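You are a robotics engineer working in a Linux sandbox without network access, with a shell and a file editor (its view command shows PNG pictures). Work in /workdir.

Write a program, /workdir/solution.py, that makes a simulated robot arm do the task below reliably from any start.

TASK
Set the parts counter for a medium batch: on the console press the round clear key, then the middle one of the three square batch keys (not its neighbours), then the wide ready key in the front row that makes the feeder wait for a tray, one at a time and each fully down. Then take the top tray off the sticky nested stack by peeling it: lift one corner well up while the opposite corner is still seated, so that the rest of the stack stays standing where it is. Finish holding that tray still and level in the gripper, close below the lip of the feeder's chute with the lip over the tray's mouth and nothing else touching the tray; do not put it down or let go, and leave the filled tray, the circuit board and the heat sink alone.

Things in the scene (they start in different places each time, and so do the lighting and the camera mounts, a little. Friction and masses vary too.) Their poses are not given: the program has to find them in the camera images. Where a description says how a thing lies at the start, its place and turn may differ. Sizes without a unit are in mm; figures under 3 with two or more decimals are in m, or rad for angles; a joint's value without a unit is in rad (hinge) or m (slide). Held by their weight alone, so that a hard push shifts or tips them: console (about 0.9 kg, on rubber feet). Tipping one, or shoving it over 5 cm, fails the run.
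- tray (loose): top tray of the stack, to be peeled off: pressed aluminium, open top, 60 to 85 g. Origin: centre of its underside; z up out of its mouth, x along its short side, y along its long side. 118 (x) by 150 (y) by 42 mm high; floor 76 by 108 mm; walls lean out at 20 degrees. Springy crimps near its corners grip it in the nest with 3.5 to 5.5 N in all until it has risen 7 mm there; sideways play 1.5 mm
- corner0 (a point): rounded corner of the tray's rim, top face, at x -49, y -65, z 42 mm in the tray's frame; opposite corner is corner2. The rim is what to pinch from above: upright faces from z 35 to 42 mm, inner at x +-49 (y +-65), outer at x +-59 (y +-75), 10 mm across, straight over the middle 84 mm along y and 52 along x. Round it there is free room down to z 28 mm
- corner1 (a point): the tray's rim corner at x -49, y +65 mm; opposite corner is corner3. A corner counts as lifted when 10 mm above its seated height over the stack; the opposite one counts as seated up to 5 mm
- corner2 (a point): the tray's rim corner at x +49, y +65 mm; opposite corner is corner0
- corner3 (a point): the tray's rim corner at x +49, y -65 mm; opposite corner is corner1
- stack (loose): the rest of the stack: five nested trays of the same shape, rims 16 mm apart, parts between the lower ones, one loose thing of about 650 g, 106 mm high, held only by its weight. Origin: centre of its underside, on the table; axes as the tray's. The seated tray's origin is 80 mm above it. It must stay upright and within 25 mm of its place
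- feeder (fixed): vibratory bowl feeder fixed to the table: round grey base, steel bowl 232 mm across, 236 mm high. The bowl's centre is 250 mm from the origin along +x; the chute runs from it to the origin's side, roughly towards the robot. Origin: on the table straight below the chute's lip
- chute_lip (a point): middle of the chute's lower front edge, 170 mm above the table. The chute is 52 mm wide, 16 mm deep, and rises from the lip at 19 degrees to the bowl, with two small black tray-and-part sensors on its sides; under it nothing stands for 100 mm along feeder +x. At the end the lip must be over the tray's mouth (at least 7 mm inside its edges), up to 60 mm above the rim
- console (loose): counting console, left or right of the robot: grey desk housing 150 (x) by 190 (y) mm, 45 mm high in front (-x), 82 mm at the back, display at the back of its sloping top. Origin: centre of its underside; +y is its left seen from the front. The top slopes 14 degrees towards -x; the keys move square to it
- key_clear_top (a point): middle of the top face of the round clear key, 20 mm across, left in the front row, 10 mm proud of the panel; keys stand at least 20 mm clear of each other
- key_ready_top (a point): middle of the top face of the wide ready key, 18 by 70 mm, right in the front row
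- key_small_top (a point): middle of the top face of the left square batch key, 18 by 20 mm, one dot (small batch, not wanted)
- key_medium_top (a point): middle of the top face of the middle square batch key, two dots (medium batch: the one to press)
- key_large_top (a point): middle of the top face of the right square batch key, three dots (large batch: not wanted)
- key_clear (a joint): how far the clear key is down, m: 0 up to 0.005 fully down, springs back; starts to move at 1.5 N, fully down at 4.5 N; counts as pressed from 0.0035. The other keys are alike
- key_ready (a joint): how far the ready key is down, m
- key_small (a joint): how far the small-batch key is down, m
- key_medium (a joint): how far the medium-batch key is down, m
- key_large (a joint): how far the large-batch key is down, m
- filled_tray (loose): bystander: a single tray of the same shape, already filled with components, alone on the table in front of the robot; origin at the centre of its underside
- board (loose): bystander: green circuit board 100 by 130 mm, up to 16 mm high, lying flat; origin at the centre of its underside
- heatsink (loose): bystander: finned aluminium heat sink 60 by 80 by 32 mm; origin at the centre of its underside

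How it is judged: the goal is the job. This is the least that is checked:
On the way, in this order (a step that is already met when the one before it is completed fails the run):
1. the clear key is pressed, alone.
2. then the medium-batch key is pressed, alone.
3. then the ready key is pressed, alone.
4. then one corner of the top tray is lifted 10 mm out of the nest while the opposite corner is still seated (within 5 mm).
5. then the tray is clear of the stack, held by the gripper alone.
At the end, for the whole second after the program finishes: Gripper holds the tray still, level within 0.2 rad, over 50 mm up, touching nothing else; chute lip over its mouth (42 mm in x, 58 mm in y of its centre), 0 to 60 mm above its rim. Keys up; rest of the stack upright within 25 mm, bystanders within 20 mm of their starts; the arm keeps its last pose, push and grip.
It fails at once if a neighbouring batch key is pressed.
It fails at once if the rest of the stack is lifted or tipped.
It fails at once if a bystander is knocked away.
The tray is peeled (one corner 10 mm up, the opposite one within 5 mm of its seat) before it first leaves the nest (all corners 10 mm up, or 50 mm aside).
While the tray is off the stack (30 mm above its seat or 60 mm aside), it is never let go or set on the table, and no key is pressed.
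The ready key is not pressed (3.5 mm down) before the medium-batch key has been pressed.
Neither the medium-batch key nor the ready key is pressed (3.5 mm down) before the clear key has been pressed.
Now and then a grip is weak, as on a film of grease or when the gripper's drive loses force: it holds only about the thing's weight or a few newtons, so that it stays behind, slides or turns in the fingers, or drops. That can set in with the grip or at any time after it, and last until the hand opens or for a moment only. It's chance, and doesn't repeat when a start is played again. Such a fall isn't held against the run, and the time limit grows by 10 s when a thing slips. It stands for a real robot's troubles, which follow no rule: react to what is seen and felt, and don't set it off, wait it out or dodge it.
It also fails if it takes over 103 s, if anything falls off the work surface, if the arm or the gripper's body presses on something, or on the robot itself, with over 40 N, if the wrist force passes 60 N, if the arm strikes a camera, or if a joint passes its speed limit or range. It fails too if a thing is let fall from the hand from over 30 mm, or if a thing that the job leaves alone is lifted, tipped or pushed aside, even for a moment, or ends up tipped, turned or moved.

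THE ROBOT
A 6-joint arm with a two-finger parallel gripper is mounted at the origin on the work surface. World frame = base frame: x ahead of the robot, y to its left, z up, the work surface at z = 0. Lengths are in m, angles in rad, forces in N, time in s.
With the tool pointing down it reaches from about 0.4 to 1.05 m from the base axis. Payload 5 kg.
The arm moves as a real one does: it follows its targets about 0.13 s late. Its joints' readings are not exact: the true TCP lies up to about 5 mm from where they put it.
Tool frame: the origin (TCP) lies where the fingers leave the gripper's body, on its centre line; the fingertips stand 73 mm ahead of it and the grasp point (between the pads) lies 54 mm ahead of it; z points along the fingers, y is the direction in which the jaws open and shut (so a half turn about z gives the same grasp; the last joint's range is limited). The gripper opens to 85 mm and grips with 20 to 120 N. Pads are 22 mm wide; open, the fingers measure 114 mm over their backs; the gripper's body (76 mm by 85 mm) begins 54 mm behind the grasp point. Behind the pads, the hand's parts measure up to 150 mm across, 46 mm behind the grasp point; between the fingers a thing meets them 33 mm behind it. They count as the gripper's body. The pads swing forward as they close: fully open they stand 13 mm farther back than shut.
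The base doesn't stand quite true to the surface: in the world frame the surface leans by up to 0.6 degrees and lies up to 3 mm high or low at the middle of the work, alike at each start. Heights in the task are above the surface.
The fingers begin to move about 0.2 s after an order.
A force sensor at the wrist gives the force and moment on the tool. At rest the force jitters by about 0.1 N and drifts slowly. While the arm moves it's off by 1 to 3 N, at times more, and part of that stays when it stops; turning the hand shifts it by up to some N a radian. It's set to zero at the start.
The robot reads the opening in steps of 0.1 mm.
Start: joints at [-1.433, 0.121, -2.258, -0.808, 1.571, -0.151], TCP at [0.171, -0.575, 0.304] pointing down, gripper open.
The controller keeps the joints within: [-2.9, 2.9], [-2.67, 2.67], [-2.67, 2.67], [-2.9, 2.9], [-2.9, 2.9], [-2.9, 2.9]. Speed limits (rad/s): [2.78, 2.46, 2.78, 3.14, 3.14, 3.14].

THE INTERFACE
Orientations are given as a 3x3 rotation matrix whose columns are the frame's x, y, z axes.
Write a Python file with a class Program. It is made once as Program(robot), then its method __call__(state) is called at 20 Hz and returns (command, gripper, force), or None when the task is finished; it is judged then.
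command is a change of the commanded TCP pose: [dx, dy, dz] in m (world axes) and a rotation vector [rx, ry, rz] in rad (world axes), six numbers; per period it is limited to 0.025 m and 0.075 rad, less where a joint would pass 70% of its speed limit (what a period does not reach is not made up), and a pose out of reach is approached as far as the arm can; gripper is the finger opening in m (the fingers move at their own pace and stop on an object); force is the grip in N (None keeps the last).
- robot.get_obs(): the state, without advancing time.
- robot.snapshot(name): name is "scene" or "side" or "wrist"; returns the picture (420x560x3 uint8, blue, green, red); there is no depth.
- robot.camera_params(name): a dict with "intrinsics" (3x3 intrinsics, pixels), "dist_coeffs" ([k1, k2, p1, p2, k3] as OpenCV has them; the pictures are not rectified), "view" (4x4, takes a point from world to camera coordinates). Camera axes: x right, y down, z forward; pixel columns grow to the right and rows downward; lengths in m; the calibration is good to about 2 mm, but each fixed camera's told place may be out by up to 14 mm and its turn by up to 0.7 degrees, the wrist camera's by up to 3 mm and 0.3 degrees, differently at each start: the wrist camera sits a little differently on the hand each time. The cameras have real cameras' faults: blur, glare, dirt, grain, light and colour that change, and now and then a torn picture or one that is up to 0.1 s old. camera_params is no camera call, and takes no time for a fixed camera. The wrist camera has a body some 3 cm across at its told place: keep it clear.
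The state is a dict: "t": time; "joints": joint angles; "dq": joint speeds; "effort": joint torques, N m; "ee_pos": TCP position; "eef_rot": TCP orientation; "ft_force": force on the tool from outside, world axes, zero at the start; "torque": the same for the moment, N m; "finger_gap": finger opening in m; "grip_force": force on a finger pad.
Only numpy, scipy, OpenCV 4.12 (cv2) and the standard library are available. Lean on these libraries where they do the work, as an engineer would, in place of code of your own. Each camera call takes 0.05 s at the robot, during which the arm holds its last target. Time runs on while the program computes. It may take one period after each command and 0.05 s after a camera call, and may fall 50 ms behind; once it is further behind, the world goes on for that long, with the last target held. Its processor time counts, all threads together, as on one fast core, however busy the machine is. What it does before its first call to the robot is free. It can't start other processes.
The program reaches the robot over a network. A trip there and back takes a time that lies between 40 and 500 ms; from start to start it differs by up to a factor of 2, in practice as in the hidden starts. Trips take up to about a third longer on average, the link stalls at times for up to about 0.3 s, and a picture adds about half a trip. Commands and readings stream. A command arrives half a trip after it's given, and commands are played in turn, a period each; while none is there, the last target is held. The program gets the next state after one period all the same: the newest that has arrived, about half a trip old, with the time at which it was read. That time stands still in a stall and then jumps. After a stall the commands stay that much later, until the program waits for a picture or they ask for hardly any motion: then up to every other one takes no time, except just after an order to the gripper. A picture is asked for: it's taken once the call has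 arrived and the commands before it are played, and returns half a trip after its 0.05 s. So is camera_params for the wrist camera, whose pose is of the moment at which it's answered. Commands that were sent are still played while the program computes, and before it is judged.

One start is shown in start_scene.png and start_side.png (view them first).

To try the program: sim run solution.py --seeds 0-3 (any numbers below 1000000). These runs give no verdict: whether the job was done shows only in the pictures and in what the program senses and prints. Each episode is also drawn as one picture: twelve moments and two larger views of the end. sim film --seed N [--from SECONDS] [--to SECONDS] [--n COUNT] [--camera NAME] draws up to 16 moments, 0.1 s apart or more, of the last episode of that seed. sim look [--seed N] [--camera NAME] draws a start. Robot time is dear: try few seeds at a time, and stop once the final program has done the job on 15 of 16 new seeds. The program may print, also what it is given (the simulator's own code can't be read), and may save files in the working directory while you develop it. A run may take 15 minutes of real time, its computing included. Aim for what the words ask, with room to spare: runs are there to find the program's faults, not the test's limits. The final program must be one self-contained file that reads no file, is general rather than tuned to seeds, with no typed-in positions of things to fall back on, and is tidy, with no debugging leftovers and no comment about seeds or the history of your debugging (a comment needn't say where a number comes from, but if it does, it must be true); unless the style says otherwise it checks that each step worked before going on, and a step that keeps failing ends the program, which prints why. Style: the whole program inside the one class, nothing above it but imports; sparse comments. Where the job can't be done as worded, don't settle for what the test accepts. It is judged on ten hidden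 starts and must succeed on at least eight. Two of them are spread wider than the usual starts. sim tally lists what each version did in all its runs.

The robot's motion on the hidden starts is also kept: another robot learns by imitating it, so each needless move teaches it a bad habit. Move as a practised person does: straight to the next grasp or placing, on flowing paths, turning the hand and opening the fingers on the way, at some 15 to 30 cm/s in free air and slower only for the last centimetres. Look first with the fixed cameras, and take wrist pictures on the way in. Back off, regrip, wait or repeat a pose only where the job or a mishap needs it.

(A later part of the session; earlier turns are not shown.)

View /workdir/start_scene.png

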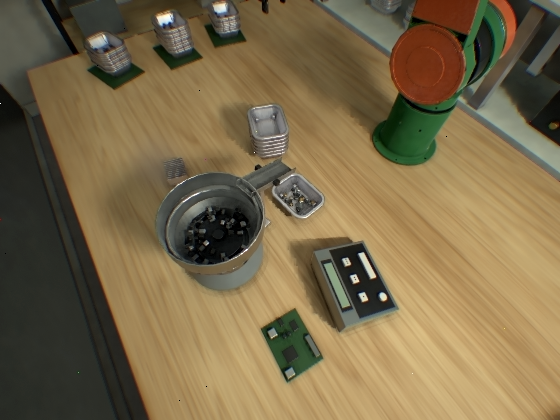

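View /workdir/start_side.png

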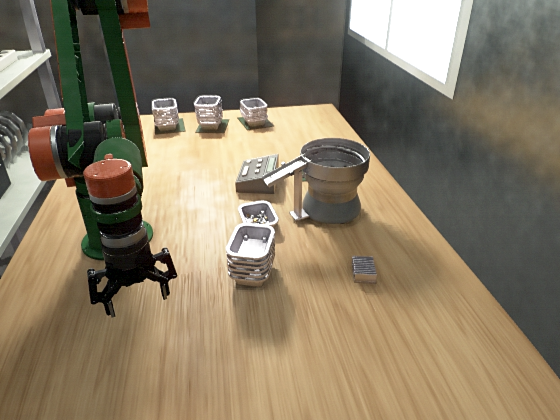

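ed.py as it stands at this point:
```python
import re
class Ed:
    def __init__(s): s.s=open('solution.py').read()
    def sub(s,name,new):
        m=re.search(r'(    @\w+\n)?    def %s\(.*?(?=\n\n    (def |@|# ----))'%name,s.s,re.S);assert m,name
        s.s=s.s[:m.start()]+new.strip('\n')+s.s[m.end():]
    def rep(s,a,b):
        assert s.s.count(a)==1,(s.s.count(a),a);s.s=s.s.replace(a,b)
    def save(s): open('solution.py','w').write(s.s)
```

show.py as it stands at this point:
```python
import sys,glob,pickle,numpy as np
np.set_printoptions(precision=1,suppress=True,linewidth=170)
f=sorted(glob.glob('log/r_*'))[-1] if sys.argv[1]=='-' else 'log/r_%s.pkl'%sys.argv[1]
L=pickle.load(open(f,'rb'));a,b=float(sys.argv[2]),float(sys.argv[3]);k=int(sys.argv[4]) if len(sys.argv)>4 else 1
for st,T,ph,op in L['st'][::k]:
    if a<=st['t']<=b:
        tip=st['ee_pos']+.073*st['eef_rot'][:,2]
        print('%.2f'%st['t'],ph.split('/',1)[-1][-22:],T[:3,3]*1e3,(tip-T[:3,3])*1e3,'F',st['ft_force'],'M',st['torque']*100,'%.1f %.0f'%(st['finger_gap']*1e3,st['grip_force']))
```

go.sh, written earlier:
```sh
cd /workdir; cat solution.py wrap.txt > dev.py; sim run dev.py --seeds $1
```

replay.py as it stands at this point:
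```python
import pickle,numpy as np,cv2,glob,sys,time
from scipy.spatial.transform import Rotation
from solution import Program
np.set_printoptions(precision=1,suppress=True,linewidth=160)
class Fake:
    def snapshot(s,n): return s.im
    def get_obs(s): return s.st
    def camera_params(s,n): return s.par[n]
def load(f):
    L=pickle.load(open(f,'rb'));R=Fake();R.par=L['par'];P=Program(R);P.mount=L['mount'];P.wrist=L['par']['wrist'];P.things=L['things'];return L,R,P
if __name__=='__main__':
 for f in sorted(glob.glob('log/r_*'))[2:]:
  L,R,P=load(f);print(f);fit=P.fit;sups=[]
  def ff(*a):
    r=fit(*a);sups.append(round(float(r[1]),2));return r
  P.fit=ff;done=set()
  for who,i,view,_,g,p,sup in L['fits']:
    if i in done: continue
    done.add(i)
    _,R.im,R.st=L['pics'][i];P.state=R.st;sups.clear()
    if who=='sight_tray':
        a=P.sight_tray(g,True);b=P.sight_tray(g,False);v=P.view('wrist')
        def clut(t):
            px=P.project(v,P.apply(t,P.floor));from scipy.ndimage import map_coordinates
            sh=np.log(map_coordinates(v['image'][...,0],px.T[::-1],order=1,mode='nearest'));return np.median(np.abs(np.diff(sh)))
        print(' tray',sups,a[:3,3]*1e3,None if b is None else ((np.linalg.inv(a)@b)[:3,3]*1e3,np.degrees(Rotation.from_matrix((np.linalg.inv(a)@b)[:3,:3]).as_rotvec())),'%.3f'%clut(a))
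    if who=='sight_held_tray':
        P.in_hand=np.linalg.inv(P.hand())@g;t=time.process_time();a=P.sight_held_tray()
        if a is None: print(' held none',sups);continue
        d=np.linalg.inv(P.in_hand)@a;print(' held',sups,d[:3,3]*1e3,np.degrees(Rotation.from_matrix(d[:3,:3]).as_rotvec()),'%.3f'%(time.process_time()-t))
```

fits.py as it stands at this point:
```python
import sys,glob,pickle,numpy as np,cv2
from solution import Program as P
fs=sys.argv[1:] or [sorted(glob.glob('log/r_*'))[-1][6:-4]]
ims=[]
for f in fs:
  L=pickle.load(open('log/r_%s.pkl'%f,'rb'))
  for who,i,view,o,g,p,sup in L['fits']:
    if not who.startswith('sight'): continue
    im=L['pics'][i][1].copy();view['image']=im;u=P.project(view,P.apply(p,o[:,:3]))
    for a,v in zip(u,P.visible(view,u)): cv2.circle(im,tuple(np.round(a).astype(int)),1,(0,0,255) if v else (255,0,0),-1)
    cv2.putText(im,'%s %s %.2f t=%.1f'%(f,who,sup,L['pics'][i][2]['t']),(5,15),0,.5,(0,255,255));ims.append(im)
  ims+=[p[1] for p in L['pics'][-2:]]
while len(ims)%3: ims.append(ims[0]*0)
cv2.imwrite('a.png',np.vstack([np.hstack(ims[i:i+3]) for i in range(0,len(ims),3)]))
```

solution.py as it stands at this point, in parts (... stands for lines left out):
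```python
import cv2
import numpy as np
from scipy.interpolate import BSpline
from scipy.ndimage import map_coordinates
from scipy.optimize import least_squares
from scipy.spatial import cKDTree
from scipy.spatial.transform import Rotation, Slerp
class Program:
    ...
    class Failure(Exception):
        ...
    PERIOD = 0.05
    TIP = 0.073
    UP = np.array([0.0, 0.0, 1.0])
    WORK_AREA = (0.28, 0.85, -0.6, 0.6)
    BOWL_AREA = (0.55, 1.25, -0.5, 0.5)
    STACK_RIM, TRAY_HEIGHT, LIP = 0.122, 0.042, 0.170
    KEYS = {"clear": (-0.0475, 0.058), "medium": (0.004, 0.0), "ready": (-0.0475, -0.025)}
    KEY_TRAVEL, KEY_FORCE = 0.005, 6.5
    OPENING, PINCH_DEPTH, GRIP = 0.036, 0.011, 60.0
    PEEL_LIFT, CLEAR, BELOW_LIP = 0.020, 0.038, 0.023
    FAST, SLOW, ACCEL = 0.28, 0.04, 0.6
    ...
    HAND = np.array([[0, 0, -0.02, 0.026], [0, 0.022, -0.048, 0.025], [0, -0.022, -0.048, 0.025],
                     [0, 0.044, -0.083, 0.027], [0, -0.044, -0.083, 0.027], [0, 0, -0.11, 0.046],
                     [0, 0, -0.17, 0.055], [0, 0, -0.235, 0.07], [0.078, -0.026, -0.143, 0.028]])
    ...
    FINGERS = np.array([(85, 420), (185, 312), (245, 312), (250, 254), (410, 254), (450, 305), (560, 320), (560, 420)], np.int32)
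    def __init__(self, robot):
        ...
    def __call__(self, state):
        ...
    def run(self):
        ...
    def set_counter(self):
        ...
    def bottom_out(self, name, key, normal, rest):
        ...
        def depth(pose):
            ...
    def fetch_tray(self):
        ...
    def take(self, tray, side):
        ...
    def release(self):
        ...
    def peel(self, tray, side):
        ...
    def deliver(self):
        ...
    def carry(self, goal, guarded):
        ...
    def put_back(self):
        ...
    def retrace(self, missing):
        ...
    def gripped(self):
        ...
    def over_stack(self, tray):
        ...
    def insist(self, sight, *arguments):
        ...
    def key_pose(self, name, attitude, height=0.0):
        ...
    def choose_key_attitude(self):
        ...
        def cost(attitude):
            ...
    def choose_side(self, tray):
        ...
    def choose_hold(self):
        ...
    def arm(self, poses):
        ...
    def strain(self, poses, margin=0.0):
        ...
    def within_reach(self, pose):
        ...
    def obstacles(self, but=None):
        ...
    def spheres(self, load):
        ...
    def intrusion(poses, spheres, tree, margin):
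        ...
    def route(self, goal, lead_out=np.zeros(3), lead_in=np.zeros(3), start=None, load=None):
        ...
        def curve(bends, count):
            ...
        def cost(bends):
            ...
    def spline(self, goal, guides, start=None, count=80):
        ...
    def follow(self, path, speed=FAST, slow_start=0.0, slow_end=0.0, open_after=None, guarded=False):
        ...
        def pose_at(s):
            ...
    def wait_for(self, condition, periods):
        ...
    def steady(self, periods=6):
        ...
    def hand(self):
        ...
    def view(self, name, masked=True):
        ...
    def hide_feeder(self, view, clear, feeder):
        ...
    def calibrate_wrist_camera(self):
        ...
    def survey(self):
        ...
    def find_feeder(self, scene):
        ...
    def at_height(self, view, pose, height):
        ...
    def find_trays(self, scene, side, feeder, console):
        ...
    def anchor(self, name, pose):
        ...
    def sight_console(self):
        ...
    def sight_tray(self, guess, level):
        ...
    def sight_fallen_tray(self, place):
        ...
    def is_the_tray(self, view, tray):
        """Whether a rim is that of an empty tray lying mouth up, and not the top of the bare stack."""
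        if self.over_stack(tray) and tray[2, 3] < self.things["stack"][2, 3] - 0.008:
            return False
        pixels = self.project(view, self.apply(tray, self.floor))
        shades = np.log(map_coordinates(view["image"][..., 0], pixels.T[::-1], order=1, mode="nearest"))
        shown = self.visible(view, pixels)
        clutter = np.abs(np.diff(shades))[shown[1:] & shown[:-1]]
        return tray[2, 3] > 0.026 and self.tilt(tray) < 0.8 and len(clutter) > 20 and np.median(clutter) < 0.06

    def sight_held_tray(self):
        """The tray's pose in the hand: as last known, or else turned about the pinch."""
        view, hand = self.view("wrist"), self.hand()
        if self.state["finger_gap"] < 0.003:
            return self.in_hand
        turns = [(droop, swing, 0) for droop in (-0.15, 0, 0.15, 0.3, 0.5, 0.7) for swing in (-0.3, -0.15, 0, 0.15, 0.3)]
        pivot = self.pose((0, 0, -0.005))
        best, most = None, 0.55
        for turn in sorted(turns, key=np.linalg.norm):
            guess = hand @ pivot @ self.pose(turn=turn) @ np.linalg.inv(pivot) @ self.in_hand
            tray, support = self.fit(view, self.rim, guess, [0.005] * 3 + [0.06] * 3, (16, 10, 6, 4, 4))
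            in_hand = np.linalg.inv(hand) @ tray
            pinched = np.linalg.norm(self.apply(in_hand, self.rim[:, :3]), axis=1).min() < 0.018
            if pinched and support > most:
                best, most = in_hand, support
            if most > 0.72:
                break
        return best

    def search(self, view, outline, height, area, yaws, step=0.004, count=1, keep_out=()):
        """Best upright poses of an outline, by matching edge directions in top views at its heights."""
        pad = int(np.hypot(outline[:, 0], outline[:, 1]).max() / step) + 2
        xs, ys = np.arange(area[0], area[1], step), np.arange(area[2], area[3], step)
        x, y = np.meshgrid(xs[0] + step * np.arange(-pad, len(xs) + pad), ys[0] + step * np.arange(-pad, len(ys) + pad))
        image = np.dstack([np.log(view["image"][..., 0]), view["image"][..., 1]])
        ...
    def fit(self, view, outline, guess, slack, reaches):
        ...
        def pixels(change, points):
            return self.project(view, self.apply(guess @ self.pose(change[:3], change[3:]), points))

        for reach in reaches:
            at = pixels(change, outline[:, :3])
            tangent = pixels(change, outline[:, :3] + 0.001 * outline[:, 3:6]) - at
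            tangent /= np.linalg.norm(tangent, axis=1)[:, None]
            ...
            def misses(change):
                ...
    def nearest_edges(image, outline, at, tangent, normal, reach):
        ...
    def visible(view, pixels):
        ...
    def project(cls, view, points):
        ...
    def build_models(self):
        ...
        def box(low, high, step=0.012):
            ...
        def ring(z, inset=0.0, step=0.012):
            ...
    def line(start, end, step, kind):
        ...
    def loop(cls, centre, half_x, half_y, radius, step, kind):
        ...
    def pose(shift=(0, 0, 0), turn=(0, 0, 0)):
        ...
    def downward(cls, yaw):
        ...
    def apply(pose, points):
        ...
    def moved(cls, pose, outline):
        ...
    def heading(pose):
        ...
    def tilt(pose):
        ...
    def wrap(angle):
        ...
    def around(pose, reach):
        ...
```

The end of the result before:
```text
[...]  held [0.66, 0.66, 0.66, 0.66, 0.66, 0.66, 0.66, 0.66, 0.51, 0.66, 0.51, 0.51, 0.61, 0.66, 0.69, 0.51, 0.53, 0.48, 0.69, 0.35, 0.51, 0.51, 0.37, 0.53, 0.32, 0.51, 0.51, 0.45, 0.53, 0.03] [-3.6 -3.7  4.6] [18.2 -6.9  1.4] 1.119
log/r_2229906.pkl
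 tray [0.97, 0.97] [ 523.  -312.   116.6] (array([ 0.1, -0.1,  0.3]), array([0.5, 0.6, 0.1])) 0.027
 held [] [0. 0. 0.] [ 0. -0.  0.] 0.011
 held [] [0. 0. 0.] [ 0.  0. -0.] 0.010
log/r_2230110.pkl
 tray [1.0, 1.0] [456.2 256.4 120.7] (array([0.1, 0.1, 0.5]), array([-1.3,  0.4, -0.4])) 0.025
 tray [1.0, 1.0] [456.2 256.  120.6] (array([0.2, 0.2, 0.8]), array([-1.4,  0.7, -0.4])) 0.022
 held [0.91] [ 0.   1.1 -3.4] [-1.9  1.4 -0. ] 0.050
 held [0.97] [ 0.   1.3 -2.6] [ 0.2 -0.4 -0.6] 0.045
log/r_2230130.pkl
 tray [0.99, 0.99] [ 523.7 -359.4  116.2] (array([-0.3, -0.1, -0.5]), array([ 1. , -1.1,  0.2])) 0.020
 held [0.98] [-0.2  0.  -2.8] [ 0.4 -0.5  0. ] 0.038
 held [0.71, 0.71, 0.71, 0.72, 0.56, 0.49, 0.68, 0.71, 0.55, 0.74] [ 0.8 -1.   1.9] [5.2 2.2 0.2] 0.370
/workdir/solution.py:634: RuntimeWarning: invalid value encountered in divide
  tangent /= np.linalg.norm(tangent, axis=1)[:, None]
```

```bash
cd /workdir; wc -l solution.py; cat > t1.py <<'E'
from replay import *
from scipy.ndimage import map_coordinates
def clut(P,v,t):
    px=P.project(v,P.apply(t,P.floor));sh=np.log(map_coordinates(cv2.GaussianBlur(v['image'][...,0],(0,0),1),px.T[::-1],order=1,mode='nearest')+.1)
    s=P.visible(v,px);d=np.abs(np.diff(sh,2))[s[2:]&s[:-2]]
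    return len(d),(np.round(np.percentile(d,[50,75])*100,1) if len(d) else 0)
for f in sorted(glob.glob('log/r_*'))[2:]:
  L,R,P=load(f);print(f)
  for who,i,view,_,g,p,sup in L['fits']:
    if not who.endswith('tray'):continue
    _,R.im,R.st=L['pics'][i];v=P.view('wrist')
    inner=P.loop((0,0,-.001),.0485,.0645,.023,.007,(0,1))
    q,s=P.fit(v,np.vstack([P.rim,inner]),g,[.005]*3+[.06]*3,(16,10,6,4,4));d=np.linalg.inv(g)@q
    print(' ',who,'empty',clut(P,v,p),'filled',clut(P,v,P.things['filled']),round(s,2),d[:3,3]*1e3,np.degrees(Rotation.from_matrix(d[:3,:3]).as_rotvec()))
E
python3 t1.py
```

```text
785 solution.py
log/r_2229071.pkl
  sight_tray empty (174, array([1.8, 4.9])) filled (0, 0) 0.88 [ 2.5 -0.3 -2.1] [0.8 2.4 0.4]
  sight_held_tray empty (129, array([1.4, 3.8])) filled (0, 0) 0.81 [-0.2  0.3 -3. ] [ 0.5 -0.3  0.1]
  sight_held_tray empty (129, array([2. , 3.5])) filled (174, array([22.6, 41.2])) 0.67 [ 0.1  0.4 -2.5] [0.6 0.7 0.2]
log/r_2229840.pkl
  sight_tray empty (174, array([2. , 3.5])) filled (1, array([2.6, 2.6])) 0.84 [ 2.8  1.5 -3.6] [ 0.9  2.6 -0.3]
  sight_held_tray empty (125, array([2.4, 4.1])) filled (0, 0) 0.83 [ 0.5 -1.  -2.2] [ 0.2  2.3 -0.3]
  sight_held_tray empty (125, array([1.8, 3.9])) filled (174, array([20.4, 34. ])) 0.81 [ 0.5 -0.9 -0.9] [ 1.9  2.  -0.5]
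log/r_2229848.pkl
  sight_tray empty (174, array([2.1, 5.8])) filled (0, 0) 0.88 [ 1.6 -1.3  3. ] [0.8 7.6 0.1]
  sight_held_tray empty (128, array([2.3, 4.4])) filled (0, 0) 0.91 [ 0.7 -0.8 -0.8] [1.8 2.4 0.3]
  sight_held_tray empty (128, array([2.8, 4.5])) filled (174, array([19.8, 38. ])) 0.79 [ 0.5 -0.5 -0.9] [1.9 1.5 0. ]
log/r_2229856.pkl
  sight_tray empty (174, array([4.6, 8.8])) filled (0, 0) 0.83 [ 0.7  0.3 -1. ] [1.4 3.6 0.2]
  sight_held_tray empty (117, array([4.3, 9.5])) filled (0, 0) 0.7 [-0.1 -0.3 -6.7] [ 5.6  2.4 -0.3]
  sight_held_tray empty (91, array([2.8, 5.1])) filled (172, array([13.4, 23.8])) 0.54 [-4.2 -0.8 -3.2] [ 9.2 -8.9  0.9]
log/r_2229906.pkl
  sight_tray empty (174, array([2. , 5.8])) filled (0, 0) 0.78 [ 1.9 -1.3 -4. ] [ 0.5  1.9 -2.3]
  sight_held_tray empty (123, array([1.9, 4.9])) filled (0, 0) 0.71 [ -1.1   0.2 -10.9] [ 5.3 -7.1  0.1]
  sight_held_tray empty (119, array([ 6.3, 11. ])) filled (56, array([20. , 33.5])) 0.15 [ 2.3  0.  -5.6] [ 1.7 -1.2  0.7]
log/r_2230110.pkl
  sight_tray empty (174, array([2.9, 5. ])) filled (0, 0) 0.72 [-1.6 -1.9  6.8] [-0.9  1.8 -0.6]
  sight_tray empty (174, array([2.8, 5. ])) filled (0, 0) 0.71 [-1.3 -2.1  7.1] [-1.1  2.2 -0.7]
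  sight_held_tray empty (138, array([3.3, 5.8])) filled (0, 0) 0.63 [ 0.6  0.9 -1.6] [-1.1  3.6  0.4]
  sight_held_tray empty (132, array([2.8, 4.6])) filled (174, array([24.2, 43.8])) 0.76 [ 0.2  0.9 -1.8] [ 1.9 -0.4 -0.8]
log/r_2230130.pkl
  sight_tray empty (174, array([2.6, 5. ])) filled (0, 0) 0.88 [ 3.1 -1.1 -2.7] [ 1.9  4.  -2.3]
  sight_held_tray empty (134, array([2.8, 4.5])) filled (0, 0) 0.84 [ 0.5 -0.2 -0.9] [1.1 2.1 0.3]
  sight_held_tray empty (127, array([3.3, 5.2])) filled (76, array([16.3, 20.9])) 0.69 [ 0.4 -0.9  0.5] [3.6 1.7 0.5]
```

```bash
cd /workdir; python3 - <<'E'
from ed import Ed
e=Ed()
e.sub('sight_held_tray','''
    def sight_held_tray(self):
        """The tray's pose in the hand: as last known if the picture bears that out, else turned about the pinch."""
        view, hand = self.view("wrist"), self.hand()
        if self.state["finger_gap"] < 0.003:
            return self.in_hand
        pivot = hand @ self.pose((0, 0, -0.005))
        held = np.linalg.inv(pivot) @ hand @ self.in_hand
        turns = [(droop, swing, 0) for droop in (-0.15, 0, 0.15, 0.3, 0.5, 0.7) for swing in (-0.3, -0.15, 0, 0.15, 0.3)]
        best, most = None, 0.4
        for turn in sorted(turns, key=np.linalg.norm):
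            moved, support = self.fit(view, self.moved(held, self.rim), pivot @ self.pose(turn=turn),
                                      [0.0007, 0.0005, 0.001, 0.03, 0.03, 0.01], (16, 10, 6, 4, 4))
            support -= min(0.15, self.tilt(np.linalg.inv(pivot) @ moved))
            if support > most:
                best, most = np.linalg.inv(hand) @ moved @ held, support
            if most > 0.62:
                break
        return best
''')
e.rep('''        shades = np.log(map_coordinates(view["image"][..., 0], pixels.T[::-1], order=1, mode="nearest"))''','''        smooth = cv2.GaussianBlur(view["image"][..., 0], (0, 0), 1)
        shades = np.log(map_coordinates(smooth, pixels.T[::-1], order=1, mode="nearest") + 0.1)''')
e.rep("np.abs(np.diff(shades))[shown[1:] & shown[:-1]]","np.abs(np.diff(shades, 2))[shown[2:] & shown[:-2]]")
e.rep("np.median(clutter) < 0.06","np.median(clutter) < 0.085")
e.rep("np.linalg.norm(tangent, axis=1)[:, None]","np.linalg.norm(tangent, axis=1)[:, None] + 1e-9")
e.save()
s=open('replay.py').read()
s=s.replace("P.in_hand=np.linalg.inv(P.hand())@g;","P.in_hand=np.linalg.inv(P.hand())@g;")
open('replay.py','w').write(s)
s=open('wrap.txt').read()
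s=s.replace("if who.startswith('sight'):","if who in ('sight_console', 'sight_tray'):")
s+='''    def sight_held_tray(s):
        n = len(s.L['fits']); a = super().sight_held_tray()
        sups = [round(float(f[-1]), 2) for f in s.L['fits'][n:]]; del s.L['fits'][n:]
        if a is None: print('%.1f held NONE' % s.state['t'], sups); return a
        d = np.linalg.inv(s.in_hand) @ a; T = s.hand() @ a
        v = dict(s.wrist, view=np.linalg.inv(s.hand() @ s.mount)); s.L['fits'].append(('sight_held', len(s.L['pics']) - 1, v, s.rim, s.hand() @ s.in_hand, T, max(sups or [0])))
        print('%.1f held' % s.state['t'], sups[:4], len(sups), d[:3, 3] * 1e3, np.degrees(Rotation.from_matrix(d[:3, :3]).as_rotvec()), 'pos', T[:3, 3] * 1e3, 'tilt %.1f gap %.1f F %.0f' % (np.degrees(s.tilt(T)), s.state['finger_gap'] * 1e3, s.state['grip_force']))
        return a
    def sight_fallen_tray(s, place):
        n = len(s.L['fits']); T = super().sight_fallen_tray(place); del s.L['fits'][n:]
        v = dict(s.wrist, view=np.linalg.inv(s.hand() @ s.mount)); s.L['fits'].append(('sight_fallen', len(s.L['pics']) - 1, v, s.rim, s.pose(place), s.pose(place) if T is None else T, float(T is not None)))
        print('%.1f fallen' % s.state['t'], None if T is None else (T[:3, 3] * 1e3, np.degrees(s.tilt(T)))); return T
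    def follow(s, *a, **k):
        ok = yield from super().follow(*a, **k)
        if not ok: print('%.1f GUARD' % s.state['t'], 'gap %.1f F %.0f' % (s.state['finger_gap'] * 1e3, s.state['grip_force']), s.target[:3, 3] * 1e3)
        return ok
    def release(s):
        print('%.1f RELEASE' % s.state['t'], 'gap %.1f F %.0f' % (s.state['finger_gap'] * 1e3, s.state['grip_force'])); yield from super().release()
'''
s=s.replace("if k != 'image'","if k not in ('image', 'clear')")
open('wrap.txt','w').write(s)
s=open('fits.py').read()
s=s.replace("zip(u,P.visible(view,u))","zip(u,u[:,0]*0+1)")
open('fits.py','w').write(s)
E
python3 replay.py | grep held; grep -c "def " solution.py; grep "def " solution.py | sort | uniq -d;  bash go.sh 8-15
```

```text
 held [1.0] [ 0.2  0.3 -1.9] [0.7 1.2 0.2] 0.039
 held [0.97] [ 0.2  0.5 -1.9] [0.7 1.4 0.2] 0.037
 held [1.0] [ 0.4 -1.  -2.4] [-0.   2.1 -0.3] 0.039
 held [1.0] [ 0.2 -0.6 -1.8] [ 0.5  1.7 -0.2] 0.034
 held [1.0] [ 0.3 -0.5 -1.8] [ 1.1  1.  -0. ] 0.040
 held [0.93] [ 0.3 -0.2 -1.6] [0.7 1.3 0.1] 0.036
 held [0.96] [ 0.4 -0.4 -5.3] [ 5.5  4.3 -0.1] 0.043
 held [0.66, 0.66, 0.66, 0.51, 0.51, 0.64, 0.59, 0.66, 0.48, 0.66, 0.43, 0.51, 0.59, 0.43, 0.66, 0.4, 0.53, 0.51, 0.48, 0.08, 0.51, 0.51, 0.51, 0.4, 0.03, 0.43, 0.53, 0.21, 0.37, 0.0] [-0.1 -0.  -4.4] [3.8 3.6 0.6] 1.014
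 held [] [0. 0. 0.] [ 0. -0.  0.] 0.009
 held [] [0. 0. 0.] [ 0.  0. -0.] 0.009
 held [0.91] [ 0.2  1.1 -2.6] [-1.5  2.3  0.2] 0.043
 held [0.97] [ 0.2  1.3 -1.6] [ 0.5  1.1 -0.1] 0.040
 held [0.98] [ 0.1  0.  -1.7] [0.6 1.  0.2] 0.042
 held [0.71] [ 0.2 -0.1 -1.3] [1.2 0.9 0.2] 0.041
70
seed 8: ran (23.35 s, 0.71 s of it while the program computed)
  peaks (forces smoothed over 0.04 s; joint_speed as a share of its limit): {'wrist_N': 20.81, 'joint_speed': 0.3}
  printed:
    4.3 sight_console sup 1.00 d [ 0.   0.9 -5.2] [ 0.  -0.1 -0.1] pos [ 522.6 -302.9   -5.2] gap 0.0 F 0
    clear offset -0.2 ticks 15
    medium offset 0.5 ticks 11
    ready offset 0.6 ticks 13
    14.6 sight_tray sup 1.00 d [-0.9 -2.1  5.3] [-0.  -0.   2.6] pos [466.  343.6 122.1] gap 36.0 F 0
    18.1 held [0.91] 1 [ 0.1 -1.8 -1.9] [1.4 1.6 0.2] pos [466.3 341.1 132.5] tilt 9.0 gap 7.7 F 59
    21.6 held [1.0] 1 [ 0.2 -0.  -2.1] [0.  1.6 0. ] pos [588.9 110.3 143.1] tilt 1.7 gap 7.7 F 59
    Done: the tray is held under the chute.
    r_2232669.pkl t=21.4
seed 9: ran (22.39 s, 0.68 s of it while the program computed)
  peaks (forces smoothed over 0.04 s; joint_speed as a share of its limit): {'wrist_N': 22.58, 'joint_speed': 0.3}
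  printed:
    4.2 sight_console sup 1.00 d [-0.4 -0.4 -4.9] [ 0.1  0.  -0.6] pos [ 512.8 -265.2   -4.9] gap 0.0 F 0
    clear offset 1.3 ticks 23
    medium offset 1.4 ticks 9
    ready offset 1.9 ticks 11
    14.0 sight_tray sup 0.92 d [ 1.1 -3.1  4. ] [0.  0.1 0.1] pos [540.4 215.1 121.1] gap 36.0 F 0
    17.6 held [0.89] 1 [ 3.1  0.3 -4.3] [-2.2  3.8  0.2] pos [542.4 212.4 128.5] tilt 11.3 gap 7.6 F 59
    20.6 held [0.8] 1 [ 0.   0.4 -1.1] [-0.6  0.7  0.1] pos [642.2  -0.2 143.6] tilt 0.9 gap 7.6 F 59
    Done: the tray is held under the chute.
    r_2232662.pkl t=20.4
seed 10: ran (26.83 s, 0.71 s of it while the program computed)
  peaks (forces smoothed over 0.04 s; joint_speed as a share of its limit): {'wrist_N': 22.24, 'joint_speed': 0.31}
  printed:
    6.8 sight_console sup 0.98 d [-0.9 -1.1 -0.1] [-0.  -0.1 -0.1] pos [497.6 326.3  -0.1] gap 0.0 F 0
    clear offset 0.0 ticks 17
    medium offset 0.5 ticks 12
    ready offset 0.6 ticks 17
    17.5 sight_tray sup 0.97 d [ 0.8  4.  -5.7] [ 0.   0.  -0.9] pos [ 441.5 -404.8  116.2] gap 36.0 F 0
    21.3 held [0.84] 1 [ 0.4 -1.5 -1.6] [ 0.8  1.4 -0.1] pos [ 441.  -406.8  126.8] tilt 8.5 gap 7.7 F 59
    24.9 held [0.97] 1 [ 0.1  0.4 -1.6] [-0.3  1.7 -0.1] pos [536.9 -43.9 143.1] tilt 1.8 gap 7.7 F 59
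    Done: the tray is held under the chute.
    r_2232698.pkl t=24.6
seed 11: ran (22.38 s, 0.71 s of it while the program computed)
  peaks (forces smoothed over 0.04 s; joint_speed as a share of its limit): {'wrist_N': 17.68, 'joint_speed': 0.34}
  printed:
    4.2 sight_console sup 1.00 d [-0.2  1.1 -5.5] [ 0.1  0.1 -0.9] pos [ 477.9 -265.3   -5.5] gap 0.0 F 0
    clear offset 0.9 ticks 20
    medium offset 1.3 ticks 10
    ready offset 1.6 ticks 11
    14.2 sight_tray sup 1.00 d [-0.2 -1.7  3.8] [ 0.  -0.  -0.6] pos [566.4 229.8 120.3] gap 36.0 F 0
    17.8 held [0.78] 1 [ 0.3 -1.6 -2.2] [ 1.9  1.9 -0.2] pos [566.9 227.7 130.3] tilt 9.7 gap 8.0 F 56
    20.6 held [0.76] 1 [ 0.1  0.4 -2.1] [ 0.2  2.1 -0. ] pos [505.3  87.9 142.6] tilt 2.1 gap 8.0 F 56
    Done: the tray is held under the chute.
    r_2232651.pkl t=20.4
seed 12: stopped at 31.55 s: the force at the wrist passed 60 N (31.55 s, 0.66 s of it while the program computed)
  peaks (forces smoothed over 0.04 s; joint_speed as a share of its limit): {'wrist_N': 61.46, 'joint_speed': 0.42}
  printed:
    6.8 sight_console sup 0.99 d [-0.8 -1.  -0.5] [ 0.   0.  -0.2] pos [525.8 317.6  -0.5] gap 0.0 F 0
    clear offset -0.2 ticks 17
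    medium offset 0.2 ticks 11
    ready offset 0.3 ticks 13
    17.8 sight_tray sup 1.00 d [ 1.5 -3.1 -4.7] [ 0.  -0.  -0.8] pos [ 417.1 -401.2  116.8] gap 36.0 F 0
    21.6 held [0.82] 1 [ 0.3 -1.9 -3.2] [0.9 2.6 0.1] pos [ 417.4 -403.5  125.6] tilt 9.4 gap 9.2 F 15
    21.6 RELEASE gap 9.2 F 15
    24.0 sight_tray sup 1.00 d [-0.1 -0.8 -0. ] [0.2 1.  2.8] pos [ 415.9 -399.9  116.8] gap 36.0 F 0
    27.7 held [0.75] 1 [-0.5 -2.9 -4.7] [ 0.3  4.6 -0.3] pos [ 415.4 -403.   124.1] tilt 11.6 gap 8.4 F 56
seed 13: ran (26.57 s, 0.68 s of it while the program computed)
  peaks (forces smoothed over 0.04 s; joint_speed as a share of its limit): {'wrist_N': 21.28, 'joint_speed': 0.35}
  printed:
    6.7 sight_console sup 0.97 d [-0.5 -0.5 -0.6] [-0.1  0.  -0.1] pos [525.8 325.2  -0.6] gap 0.0 F 0
    clear offset -0.3 ticks 17
    medium offset 0.2 ticks 12
    ready offset 0.3 ticks 13
    17.3 sight_tray sup 1.00 d [-0.2  0.7 -4.6] [ 0. -0.  3.] pos [ 483.7 -372.3  116.8] gap 36.0 F 0
    21.1 held [0.71] 1 [ 0.5 -1.6 -2.4] [0.7 1.9 0.2] pos [ 484.6 -374.   126.4] tilt 8.8 gap 7.6 F 60
    24.7 held [1.0] 1 [ 0.3  0.4 -1.9] [0.8 1.  0.1] pos [566.5 -63.7 142.7] tilt 1.2 gap 7.6 F 60
    Done: the tray is held under the chute.
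    r_2232967.pkl t=24.4
seed 14: ran (23.87 s, 0.75 s of it while the program computed)
  peaks (forces smoothed over 0.04 s; joint_speed as a share of its limit): {'wrist_N': 16.49, 'joint_speed': 0.31}
  printed:
    4.5 sight_console sup 0.99 d [ 0.6 -0.1 -6.2] [ 0.2 -0.  -1.3] pos [ 508.3 -290.6   -6.2] gap 0.0 F 0
    clear offset -0.4 ticks 16
    medium offset 0.1 ticks 12
    ready offset 0.4 ticks 14
    14.7 sight_tray sup 1.00 d [-0.4 -1.8  4.6] [-0.1  0.   3.7] pos [557.7 217.3 120.5] gap 36.0 F 0
    18.4 held [0.65] 1 [-0.1 -1.9 -1.2] [ 1.7  0.9 -0.2] pos [557.  214.9 131.7] tilt 8.8 gap 7.8 F 57
    21.9 held [0.97] 1 [ 0.   0.8 -1.6] [-0.   1.1  0.1] pos [660.5 -59.4 142.1] tilt 1.1 gap 7.8 F 57
    Done: the tray is held under the chute.
    r_2232952.pkl t=21.6
seed 15: ran (23.49 s, 0.72 s of it while the program computed)
  peaks (forces smoothed over 0.04 s; joint_speed as a share of its limit): {'wrist_N': 23.84, 'joint_speed': 0.29}
  printed:
    4.2 sight_console sup 1.00 d [ 2.  -0.5 -4.9] [ 0.1 -0.  -0.3] pos [ 505.  -319.5   -4.9] gap 0.0 F 0
    clear offset 0.2 ticks 16
    medium offset 0.9 ticks 15
    ready offset 1.0 ticks 14
    14.7 sight_tray sup 0.92 d [-2.8  0.   5.2] [0.1 0.  2.3] pos [435.7 292.2 122.4] gap 36.0 F 0
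    18.3 held [0.86] 1 [ 0.4 -2.2 -3.2] [ 0.9  3.2 -0.3] pos [436.4 289.6 131.3] tilt 9.9 gap 7.6 F 59
    21.8 held [0.75] 1 [ 0.1 -1.  -1.3] [ 0.3  1.1 -0.3] pos [567.8 -62.5 143.5] tilt 1.1 gap 7.6 F 59
    Done: the tray is held under the chute.
    r_2232971.pkl t=21.6
seed 8 drawn, picture: /workdir/pics/film_35_8.png
seed 9 drawn, picture: /workdir/pics/film_35_9.png
seed 10 drawn, picture: /workdir/pics/film_35_10.png
seed 11 drawn, picture: /workdir/pics/film_35_11.png
seed 12 drawn, picture: /workdir/pics/film_35_12.png
seed 13 drawn, picture: /workdir/pics/film_35_13.png
seed 14 drawn, picture: /workdir/pics/film_35_14.png
seed 15 drawn, picture: /workdir/pics/film_35_15.png
8 run
```

```bash
cd /workdir; sim film --seed 12 --from 27.5 --to 31.5 --n 12 --camera side; python3 show.py 2232662 15.2 18.4 2; python3 fits.py 2232662 2232952
```

View /workdir/pics/film_35_12.png

View /workdir/a.png

```text
picture: /workdir/pics/part_0_12.png
15.24 take/follow/follow [486.9 169.9 110.1] [ 0.7 -0.3  5.7] F [-0.4  0.1 -0. ] M [1.2 0.9 0.8] 36.0 0
15.33 take/wait_for [486.9 169.9 110.1] [ 0.9 -0.2  4. ] F [-0.4  0.  -0.4] M [-2.4  1.3 -0.7] 36.0 0
15.43 take/wait_for [486.9 169.9 110.1] [ 0.5 -0.3  2. ] F [-0.   0.5 -0.4] M [-0.8 -0.3  1.6] 36.0 0
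15.54 take/wait_for [486.9 169.9 110.1] [ 0.1 -0.4  0.7] F [-0.1 -0.1 -0.2] M [ 0.1 -0.4 -2.4] 36.0 0
15.64 take/wait_for [486.9 169.9 110.1] [ 0.2 -0.4  0.8] F [ 0.2 -0.3  0. ] M [-1.   0.1  1.9] 32.5 0
15.72 take/wait_for [486.9 169.9 110.1] [ 0.2 -0.4  0.8] F [ 0.1 -0.1 -0.1] M [-0.9 -0.2 -0.2] 20.2 0
15.84 take [486.9 169.9 110.1] [ 0.3 -0.4  0.9] F [-2.1 -1.1  5.1] M [-10.9  29.8  -0.1] 7.6 61
15.93 ake/peel/follow/follow [486.9 169.9 110.4] [ 0.4 -0.3  0.7] F [-1.2 -0.2  3.5] M [-5.7 16.4 -0.5] 7.6 60
16.03 ake/peel/follow/follow [486.8 169.9 111.4] [ 0.4 -0.3 -0.4] F [-1.3 -0.2  3.4] M [-4.3 17.3 -0.1] 7.6 60
16.13 ake/peel/follow/follow [486.7 169.9 113.3] [ 0.5 -0.3 -2.3] F [-0.5 -0.2  5.4] M [-2.8  3.4 -0.3] 7.6 61
16.23 ake/peel/follow/follow [486.6 169.9 115.8] [-0.1 -0.5 -5.3] F [ 3.1 -0.5 12.3] M [  1.9 -83.   -4.9] 7.7 63
16.32 ake/peel/follow/follow [486.5 169.9 118.2] [-1.  -0.6 -7.8] F [ 2.9  0.8 11.2] M [ 35.1 -94.1  -5.7] 7.7 63
16.43 ake/peel/follow/follow [486.5 169.9 120.5] [-1.8 -0.7 -9. ] F [1.3 0.8 0.6] M [  7.6 -55.6  -4.4] 7.6 61
16.54 ake/peel/follow/follow [486.4 169.9 122.8] [-2.2 -0.8 -8.7] F [ 1.5 -0.4 -0.3] M [ -3.5 -41.8  -5. ] 7.6 60
16.63 ake/peel/follow/follow [486.5 169.9 125. ] [-1.9 -0.8 -8.1] F [ 0.6 -0.1 -0.9] M [-10.4 -29.7  -4.7] 7.6 60
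16.74 ake/peel/follow/follow [486.5 169.9 126.9] [-1.6 -0.7 -7. ] F [ 0.5 -0.1 -0.6] M [ -6.1 -22.1  -4.5] 7.6 59
16.84 ake/peel/follow/follow [486.5 169.9 128.2] [-1.6 -0.7 -5.9] F [ 0.5 -0.2 -0.7] M [-11.3 -22.1  -5.4] 7.6 59
16.94 ake/peel/follow/follow [486.6 169.9 128.9] [-1.6 -0.7 -4.4] F [ 0.8 -0.4 -1.7] M [-16.9 -22.1  -7.6] 7.6 59
17.02 ake/peel/follow/follow [486.6 169.9 129. ] [-1.2 -0.7 -2.6] F [ 0.5 -1.  -1.7] M [-19.6 -12.9  -8.3] 7.6 59
17.09 ake/peel/insist/steady [486.6 169.9 129. ] [-0.9 -0.6 -1.3] F [-0.1 -0.3 -1.2] M [-4.2 -6.4 -0.7] 7.6 59
17.24 ake/peel/insist/steady [486.6 169.9 129. ] [-0.2 -0.4  0.3] F [ 0.   0.2 -1.3] M [-4.4 -7.4 -0. ] 7.6 59
17.33 ake/peel/insist/steady [486.6 169.9 129. ] [-0.3 -0.4  0.1] F [-0.1  0.1 -1.3] M [-4.  -7.4  1.2] 7.6 59
17.84 er/carry/follow/follow [486.6 169.9 129.5] [-0.1 -0.4 -0.4] F [-0.   0.3 -0.7] M [-3.4 -6.5 -0.2] 7.6 59
17.93 er/carry/follow/follow [486.7 169.9 131.1] [-0.2 -0.4 -1.9] F [-0.   0.4 -0.5] M [-1.8 -5.6  1.1] 7.6 59
18.02 er/carry/follow/follow [486.7 170.  133.2] [-0.3 -0.5 -3.9] F [-0.   0.4 -0.8] M [-2.3 -6.7  0.8] 7.6 59
18.14 er/carry/follow/follow [486.8 170.  135.4] [-0.5 -0.5 -5.4] F [-0.7  0.1 -1.1] M [-2.2 -5.9 -0.2] 7.6 59
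18.21 er/carry/follow/follow [486.9 170.  137.9] [-0.2 -0.5 -6.6] F [-0.5  0.1 -1.1] M [-4.7 -6.   0.6] 7.6 59
18.33 er/carry/follow/follow [487.  170.  140.6] [ 2.5 -0.1 -4.3] F [-0.1  0.2 -0.3] M [-6.1 -7.9  0.1] 7.6 59
```

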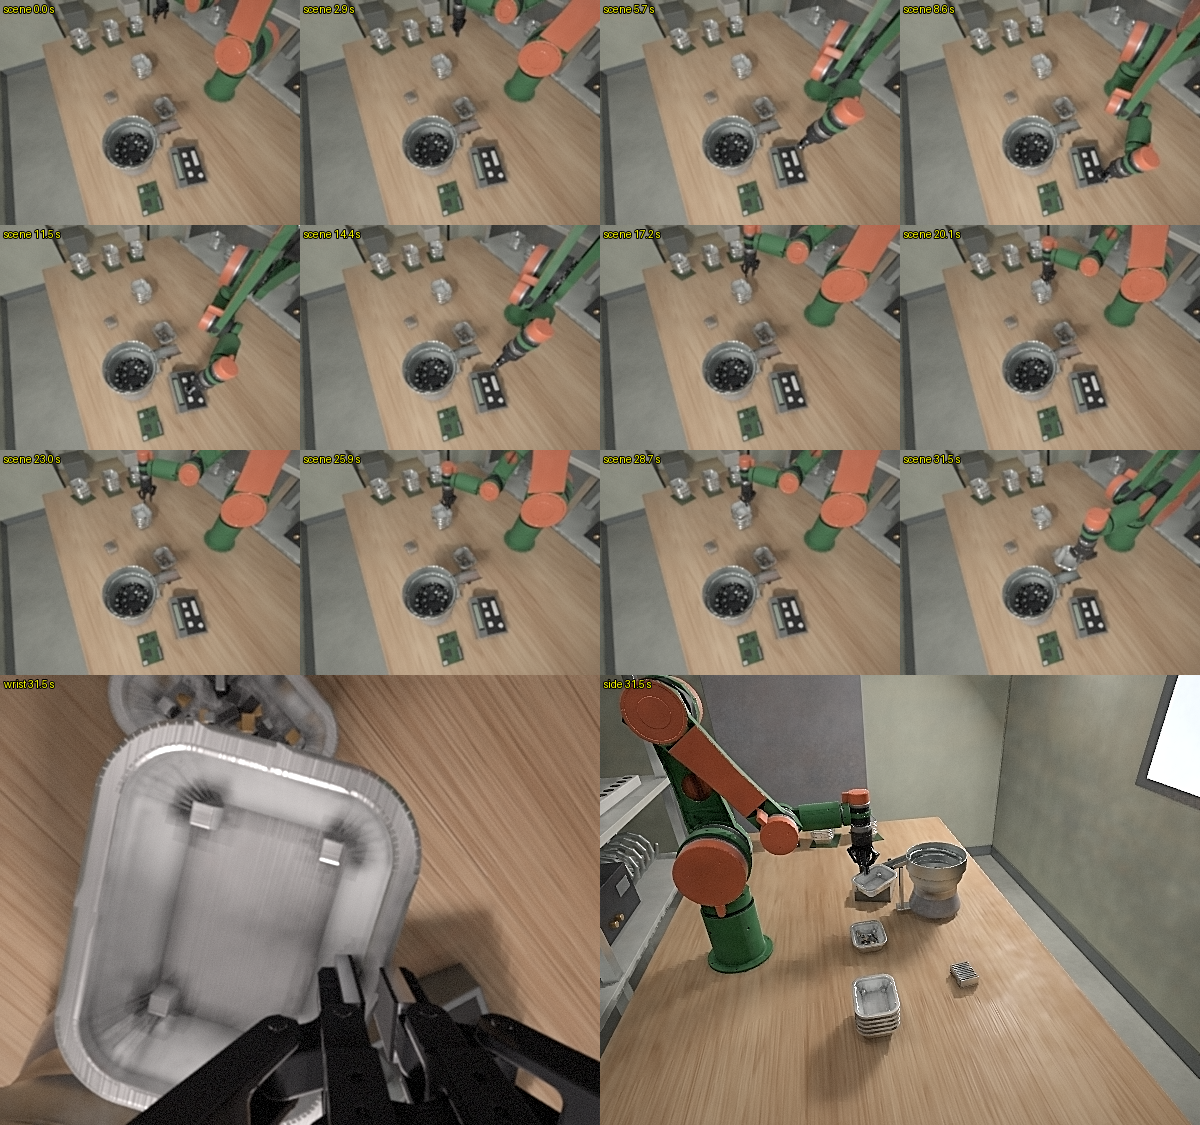

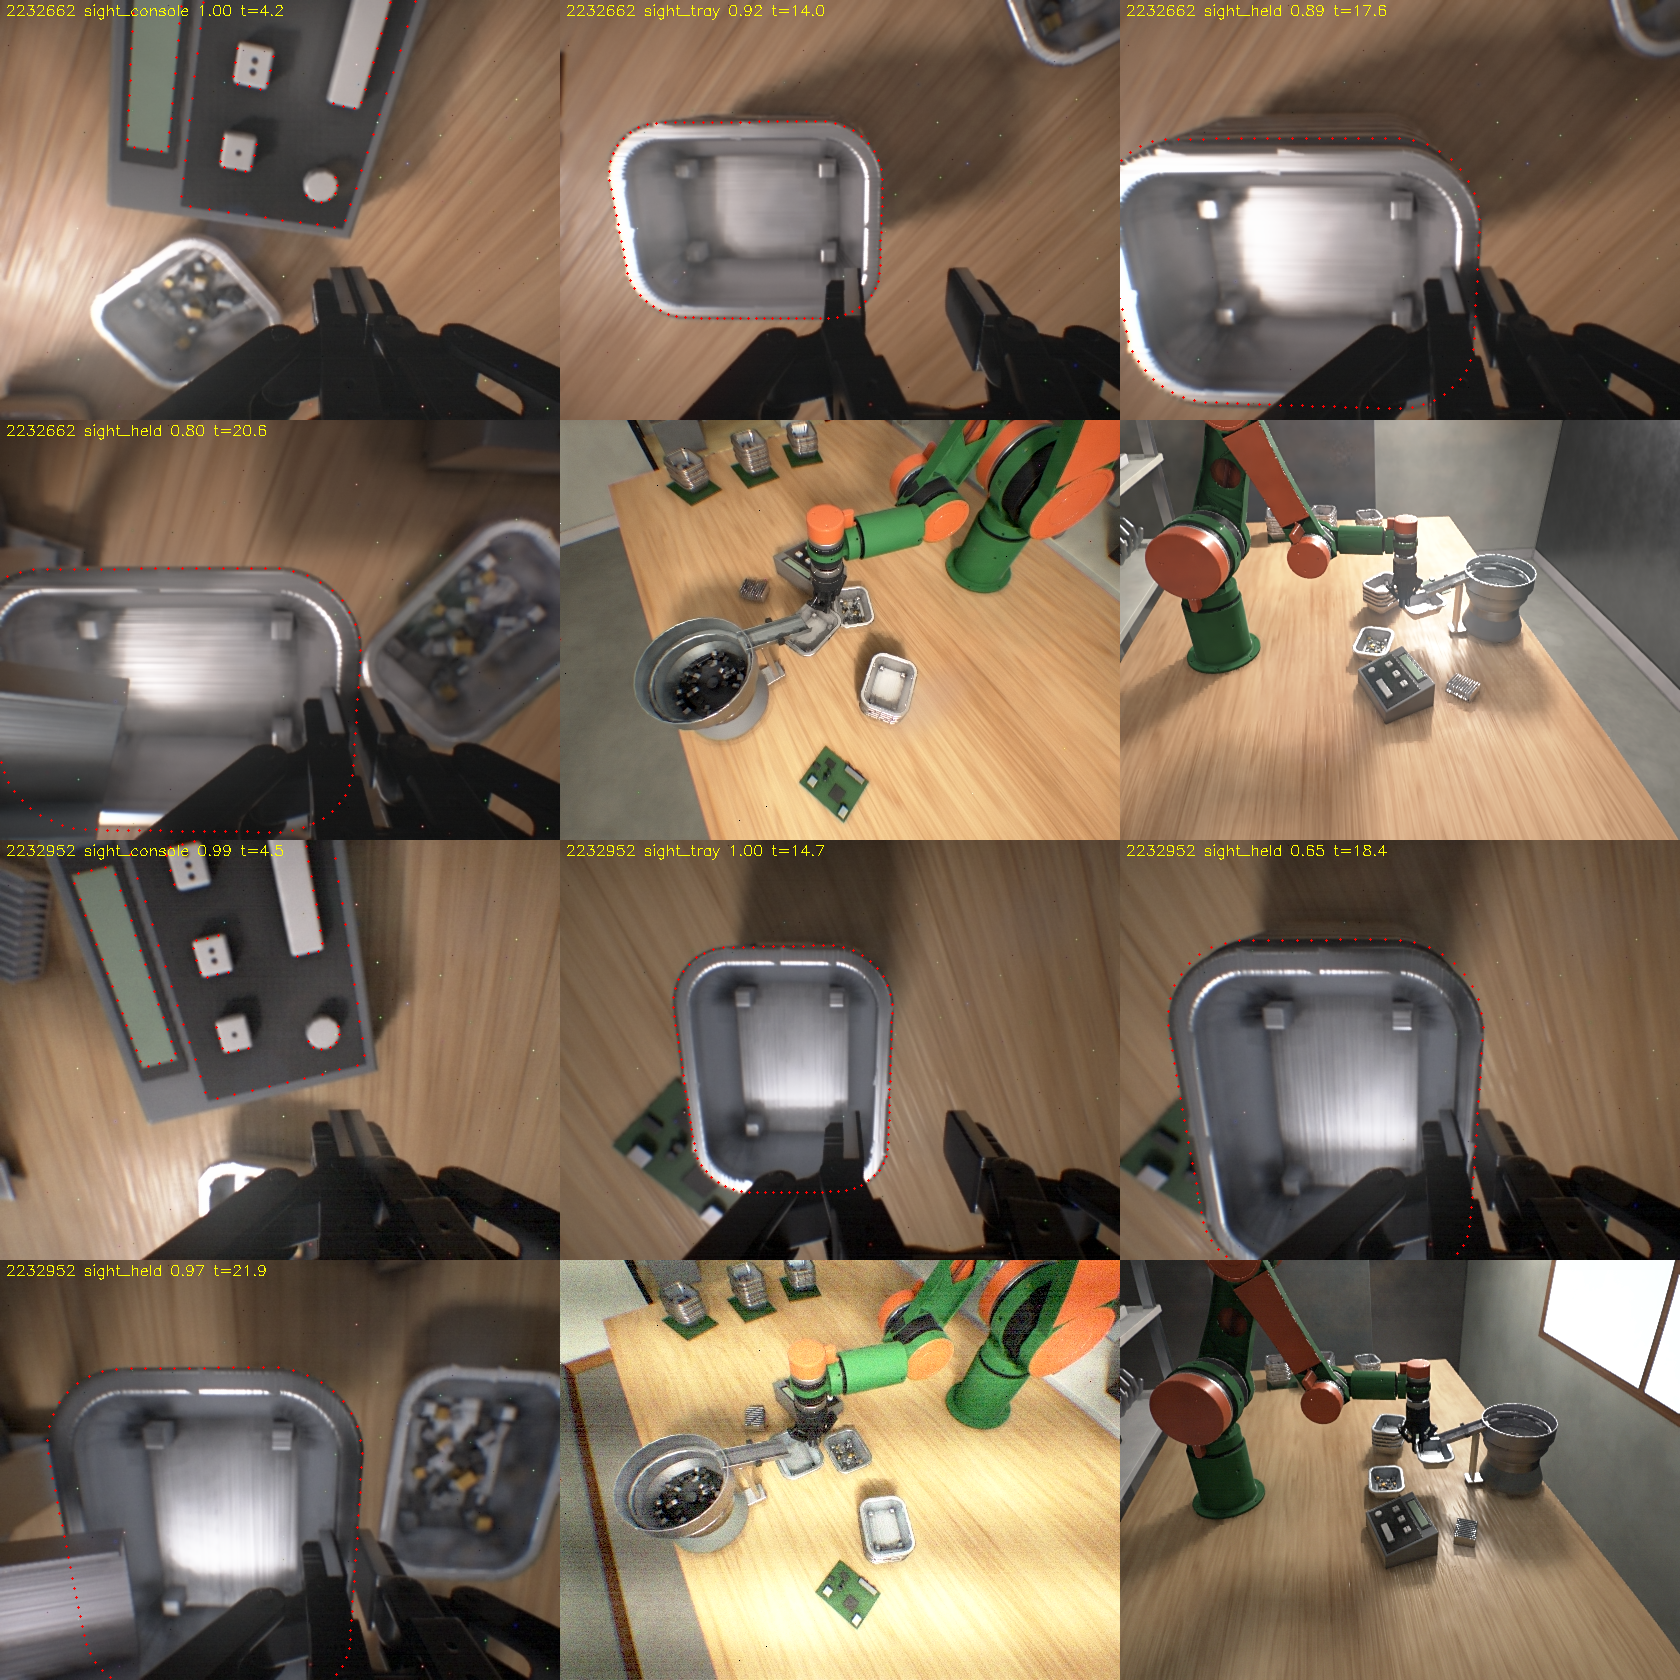

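```bash
cd /workdir; cat > t2.py <<'E'
from replay import *
from scipy.spatial import cKDTree
P=Program(None)
P.things=dict(feeder=P.pose((.484,.148,-.002),(0,0,-.081)),stack=P.pose((.416,-.4,.1168),(0,0,.01)),console=P.pose((.526,.318,0),(0,0,-.31)),filled=P.pose((.44,-.04,.04)))
side=P.choose_side(P.things['stack']);P.in_hand=np.linalg.inv(side);P.target=P.pose((0,0,.038))@P.things['stack']@side
g=P.choose_hold();print(np.degrees(P.heading(g)),g[:3,3]*1e3,(g@P.in_hand)[:3,3]*1e3)
path=P.route(g,.008*P.UP,load=P.in_hand)
c=.1-P.intrusion(path,P.spheres(P.in_hand),P.obstacles(),.1)
for T,x in list(zip(path,c))[::8]: print(T[:3,3]*1e3,'%.0f clr %.1f span %.0f'%(np.degrees(P.heading(T)),x*1e3,P.arm(T)[2]*1e3))
# tracking error across the path during carries
for f in sorted(glob.glob('log/r_2232*')):
    L=pickle.load(open(f,'rb'));S=[s for s in L['st'] if 'carry' in s[2] or 'deliver' in s[2]]
    T=np.array([s[1] for s in S]);H=[]
    for s in S: P.state=s[0];H.append(P.hand())
    H=np.array(H);far=np.array([0,-.11,0,1]);u=np.linspace(0,len(T)-1,3000)
    o=[]
    for pt in (np.array([0,0,0,1]),far):
        A=(T@pt)[:,:3];A=np.c_[[np.interp(u,np.arange(len(T)),A[:,i]) for i in range(3)]].T;B=(H@pt)[:,:3];d,i=cKDTree(A).query(B);e=(B-A[i])[12:]
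        o+=[np.hypot(*e[:,:2].T).max(),e[:,2].min(),e[:,2].max()]
    print(f,np.array(o)*1e3)
E
python3 t2.py
```

```text
-131.31025702893237 [424.3 195.2 134. ] [464.9 159.6 145. ]
[ 362.  -400.5  143.8] -89 clr 24.2 span 276
[ 367.8 -388.7  159.4] -89 clr 28.8 span 273
[ 382.3 -358.8  187.7] -89 clr 55.9 span 268
[ 400.9 -319.1  220.5] -90 clr 88.8 span 268
[ 419.1 -277.9  249.7] -92 clr 100.0 span 272
[ 434.1 -240.3  270.2] -95 clr 100.0 span 277
[ 446.1 -205.6  282.9] -98 clr 100.0 span 280
[ 455.7 -172.5  289.3] -102 clr 100.0 span 280
[ 463.3 -140.   290.8] -107 clr 100.0 span 279
[ 469.3 -107.5  288.2] -111 clr 100.0 span 275
[473.4 -74.9 282.1] -116 clr 100.0 span 270
[475.6 -42.3 272.7] -120 clr 100.0 span 262
[475.7  -9.7 260.3] -124 clr 82.7 span 254
[473.3  23.6 244.8] -127 clr 53.5 span 244
[467.9  58.5 225.8] -129 clr 26.2 span 232
[458.9  95.8 202.8] -131 clr 3.8 span 220
[446.7 134.7 176.8] -131 clr 4.9 span 209
[434.5 168.8 153. ] -131 clr 8.4 span 203
[426.1 190.8 137.2] -131 clr 13.4 span 202
log/r_2232651.pkl [ 2.5 -1.   3.2  2.5 -1.2  3.9]
log/r_2232662.pkl [ 3.1 -1.   5.2  3.1 -1.3  6.1]
log/r_2232669.pkl [ 2.9 -0.6  4.9  2.9 -0.7  5.7]
log/r_2232698.pkl [ 3.5 -1.7  3.7  3.4 -1.8  4.5]
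log/r_2232952.pkl [ 2.6 -0.9  3.8  2.7 -1.   4.4]
log/r_2232967.pkl [ 3.3 -1.3  3.7  3.3 -1.5  3.9]
log/r_2232971.pkl [ 2.8 -0.7  5.4  2.7 -0.8  6.5]
```

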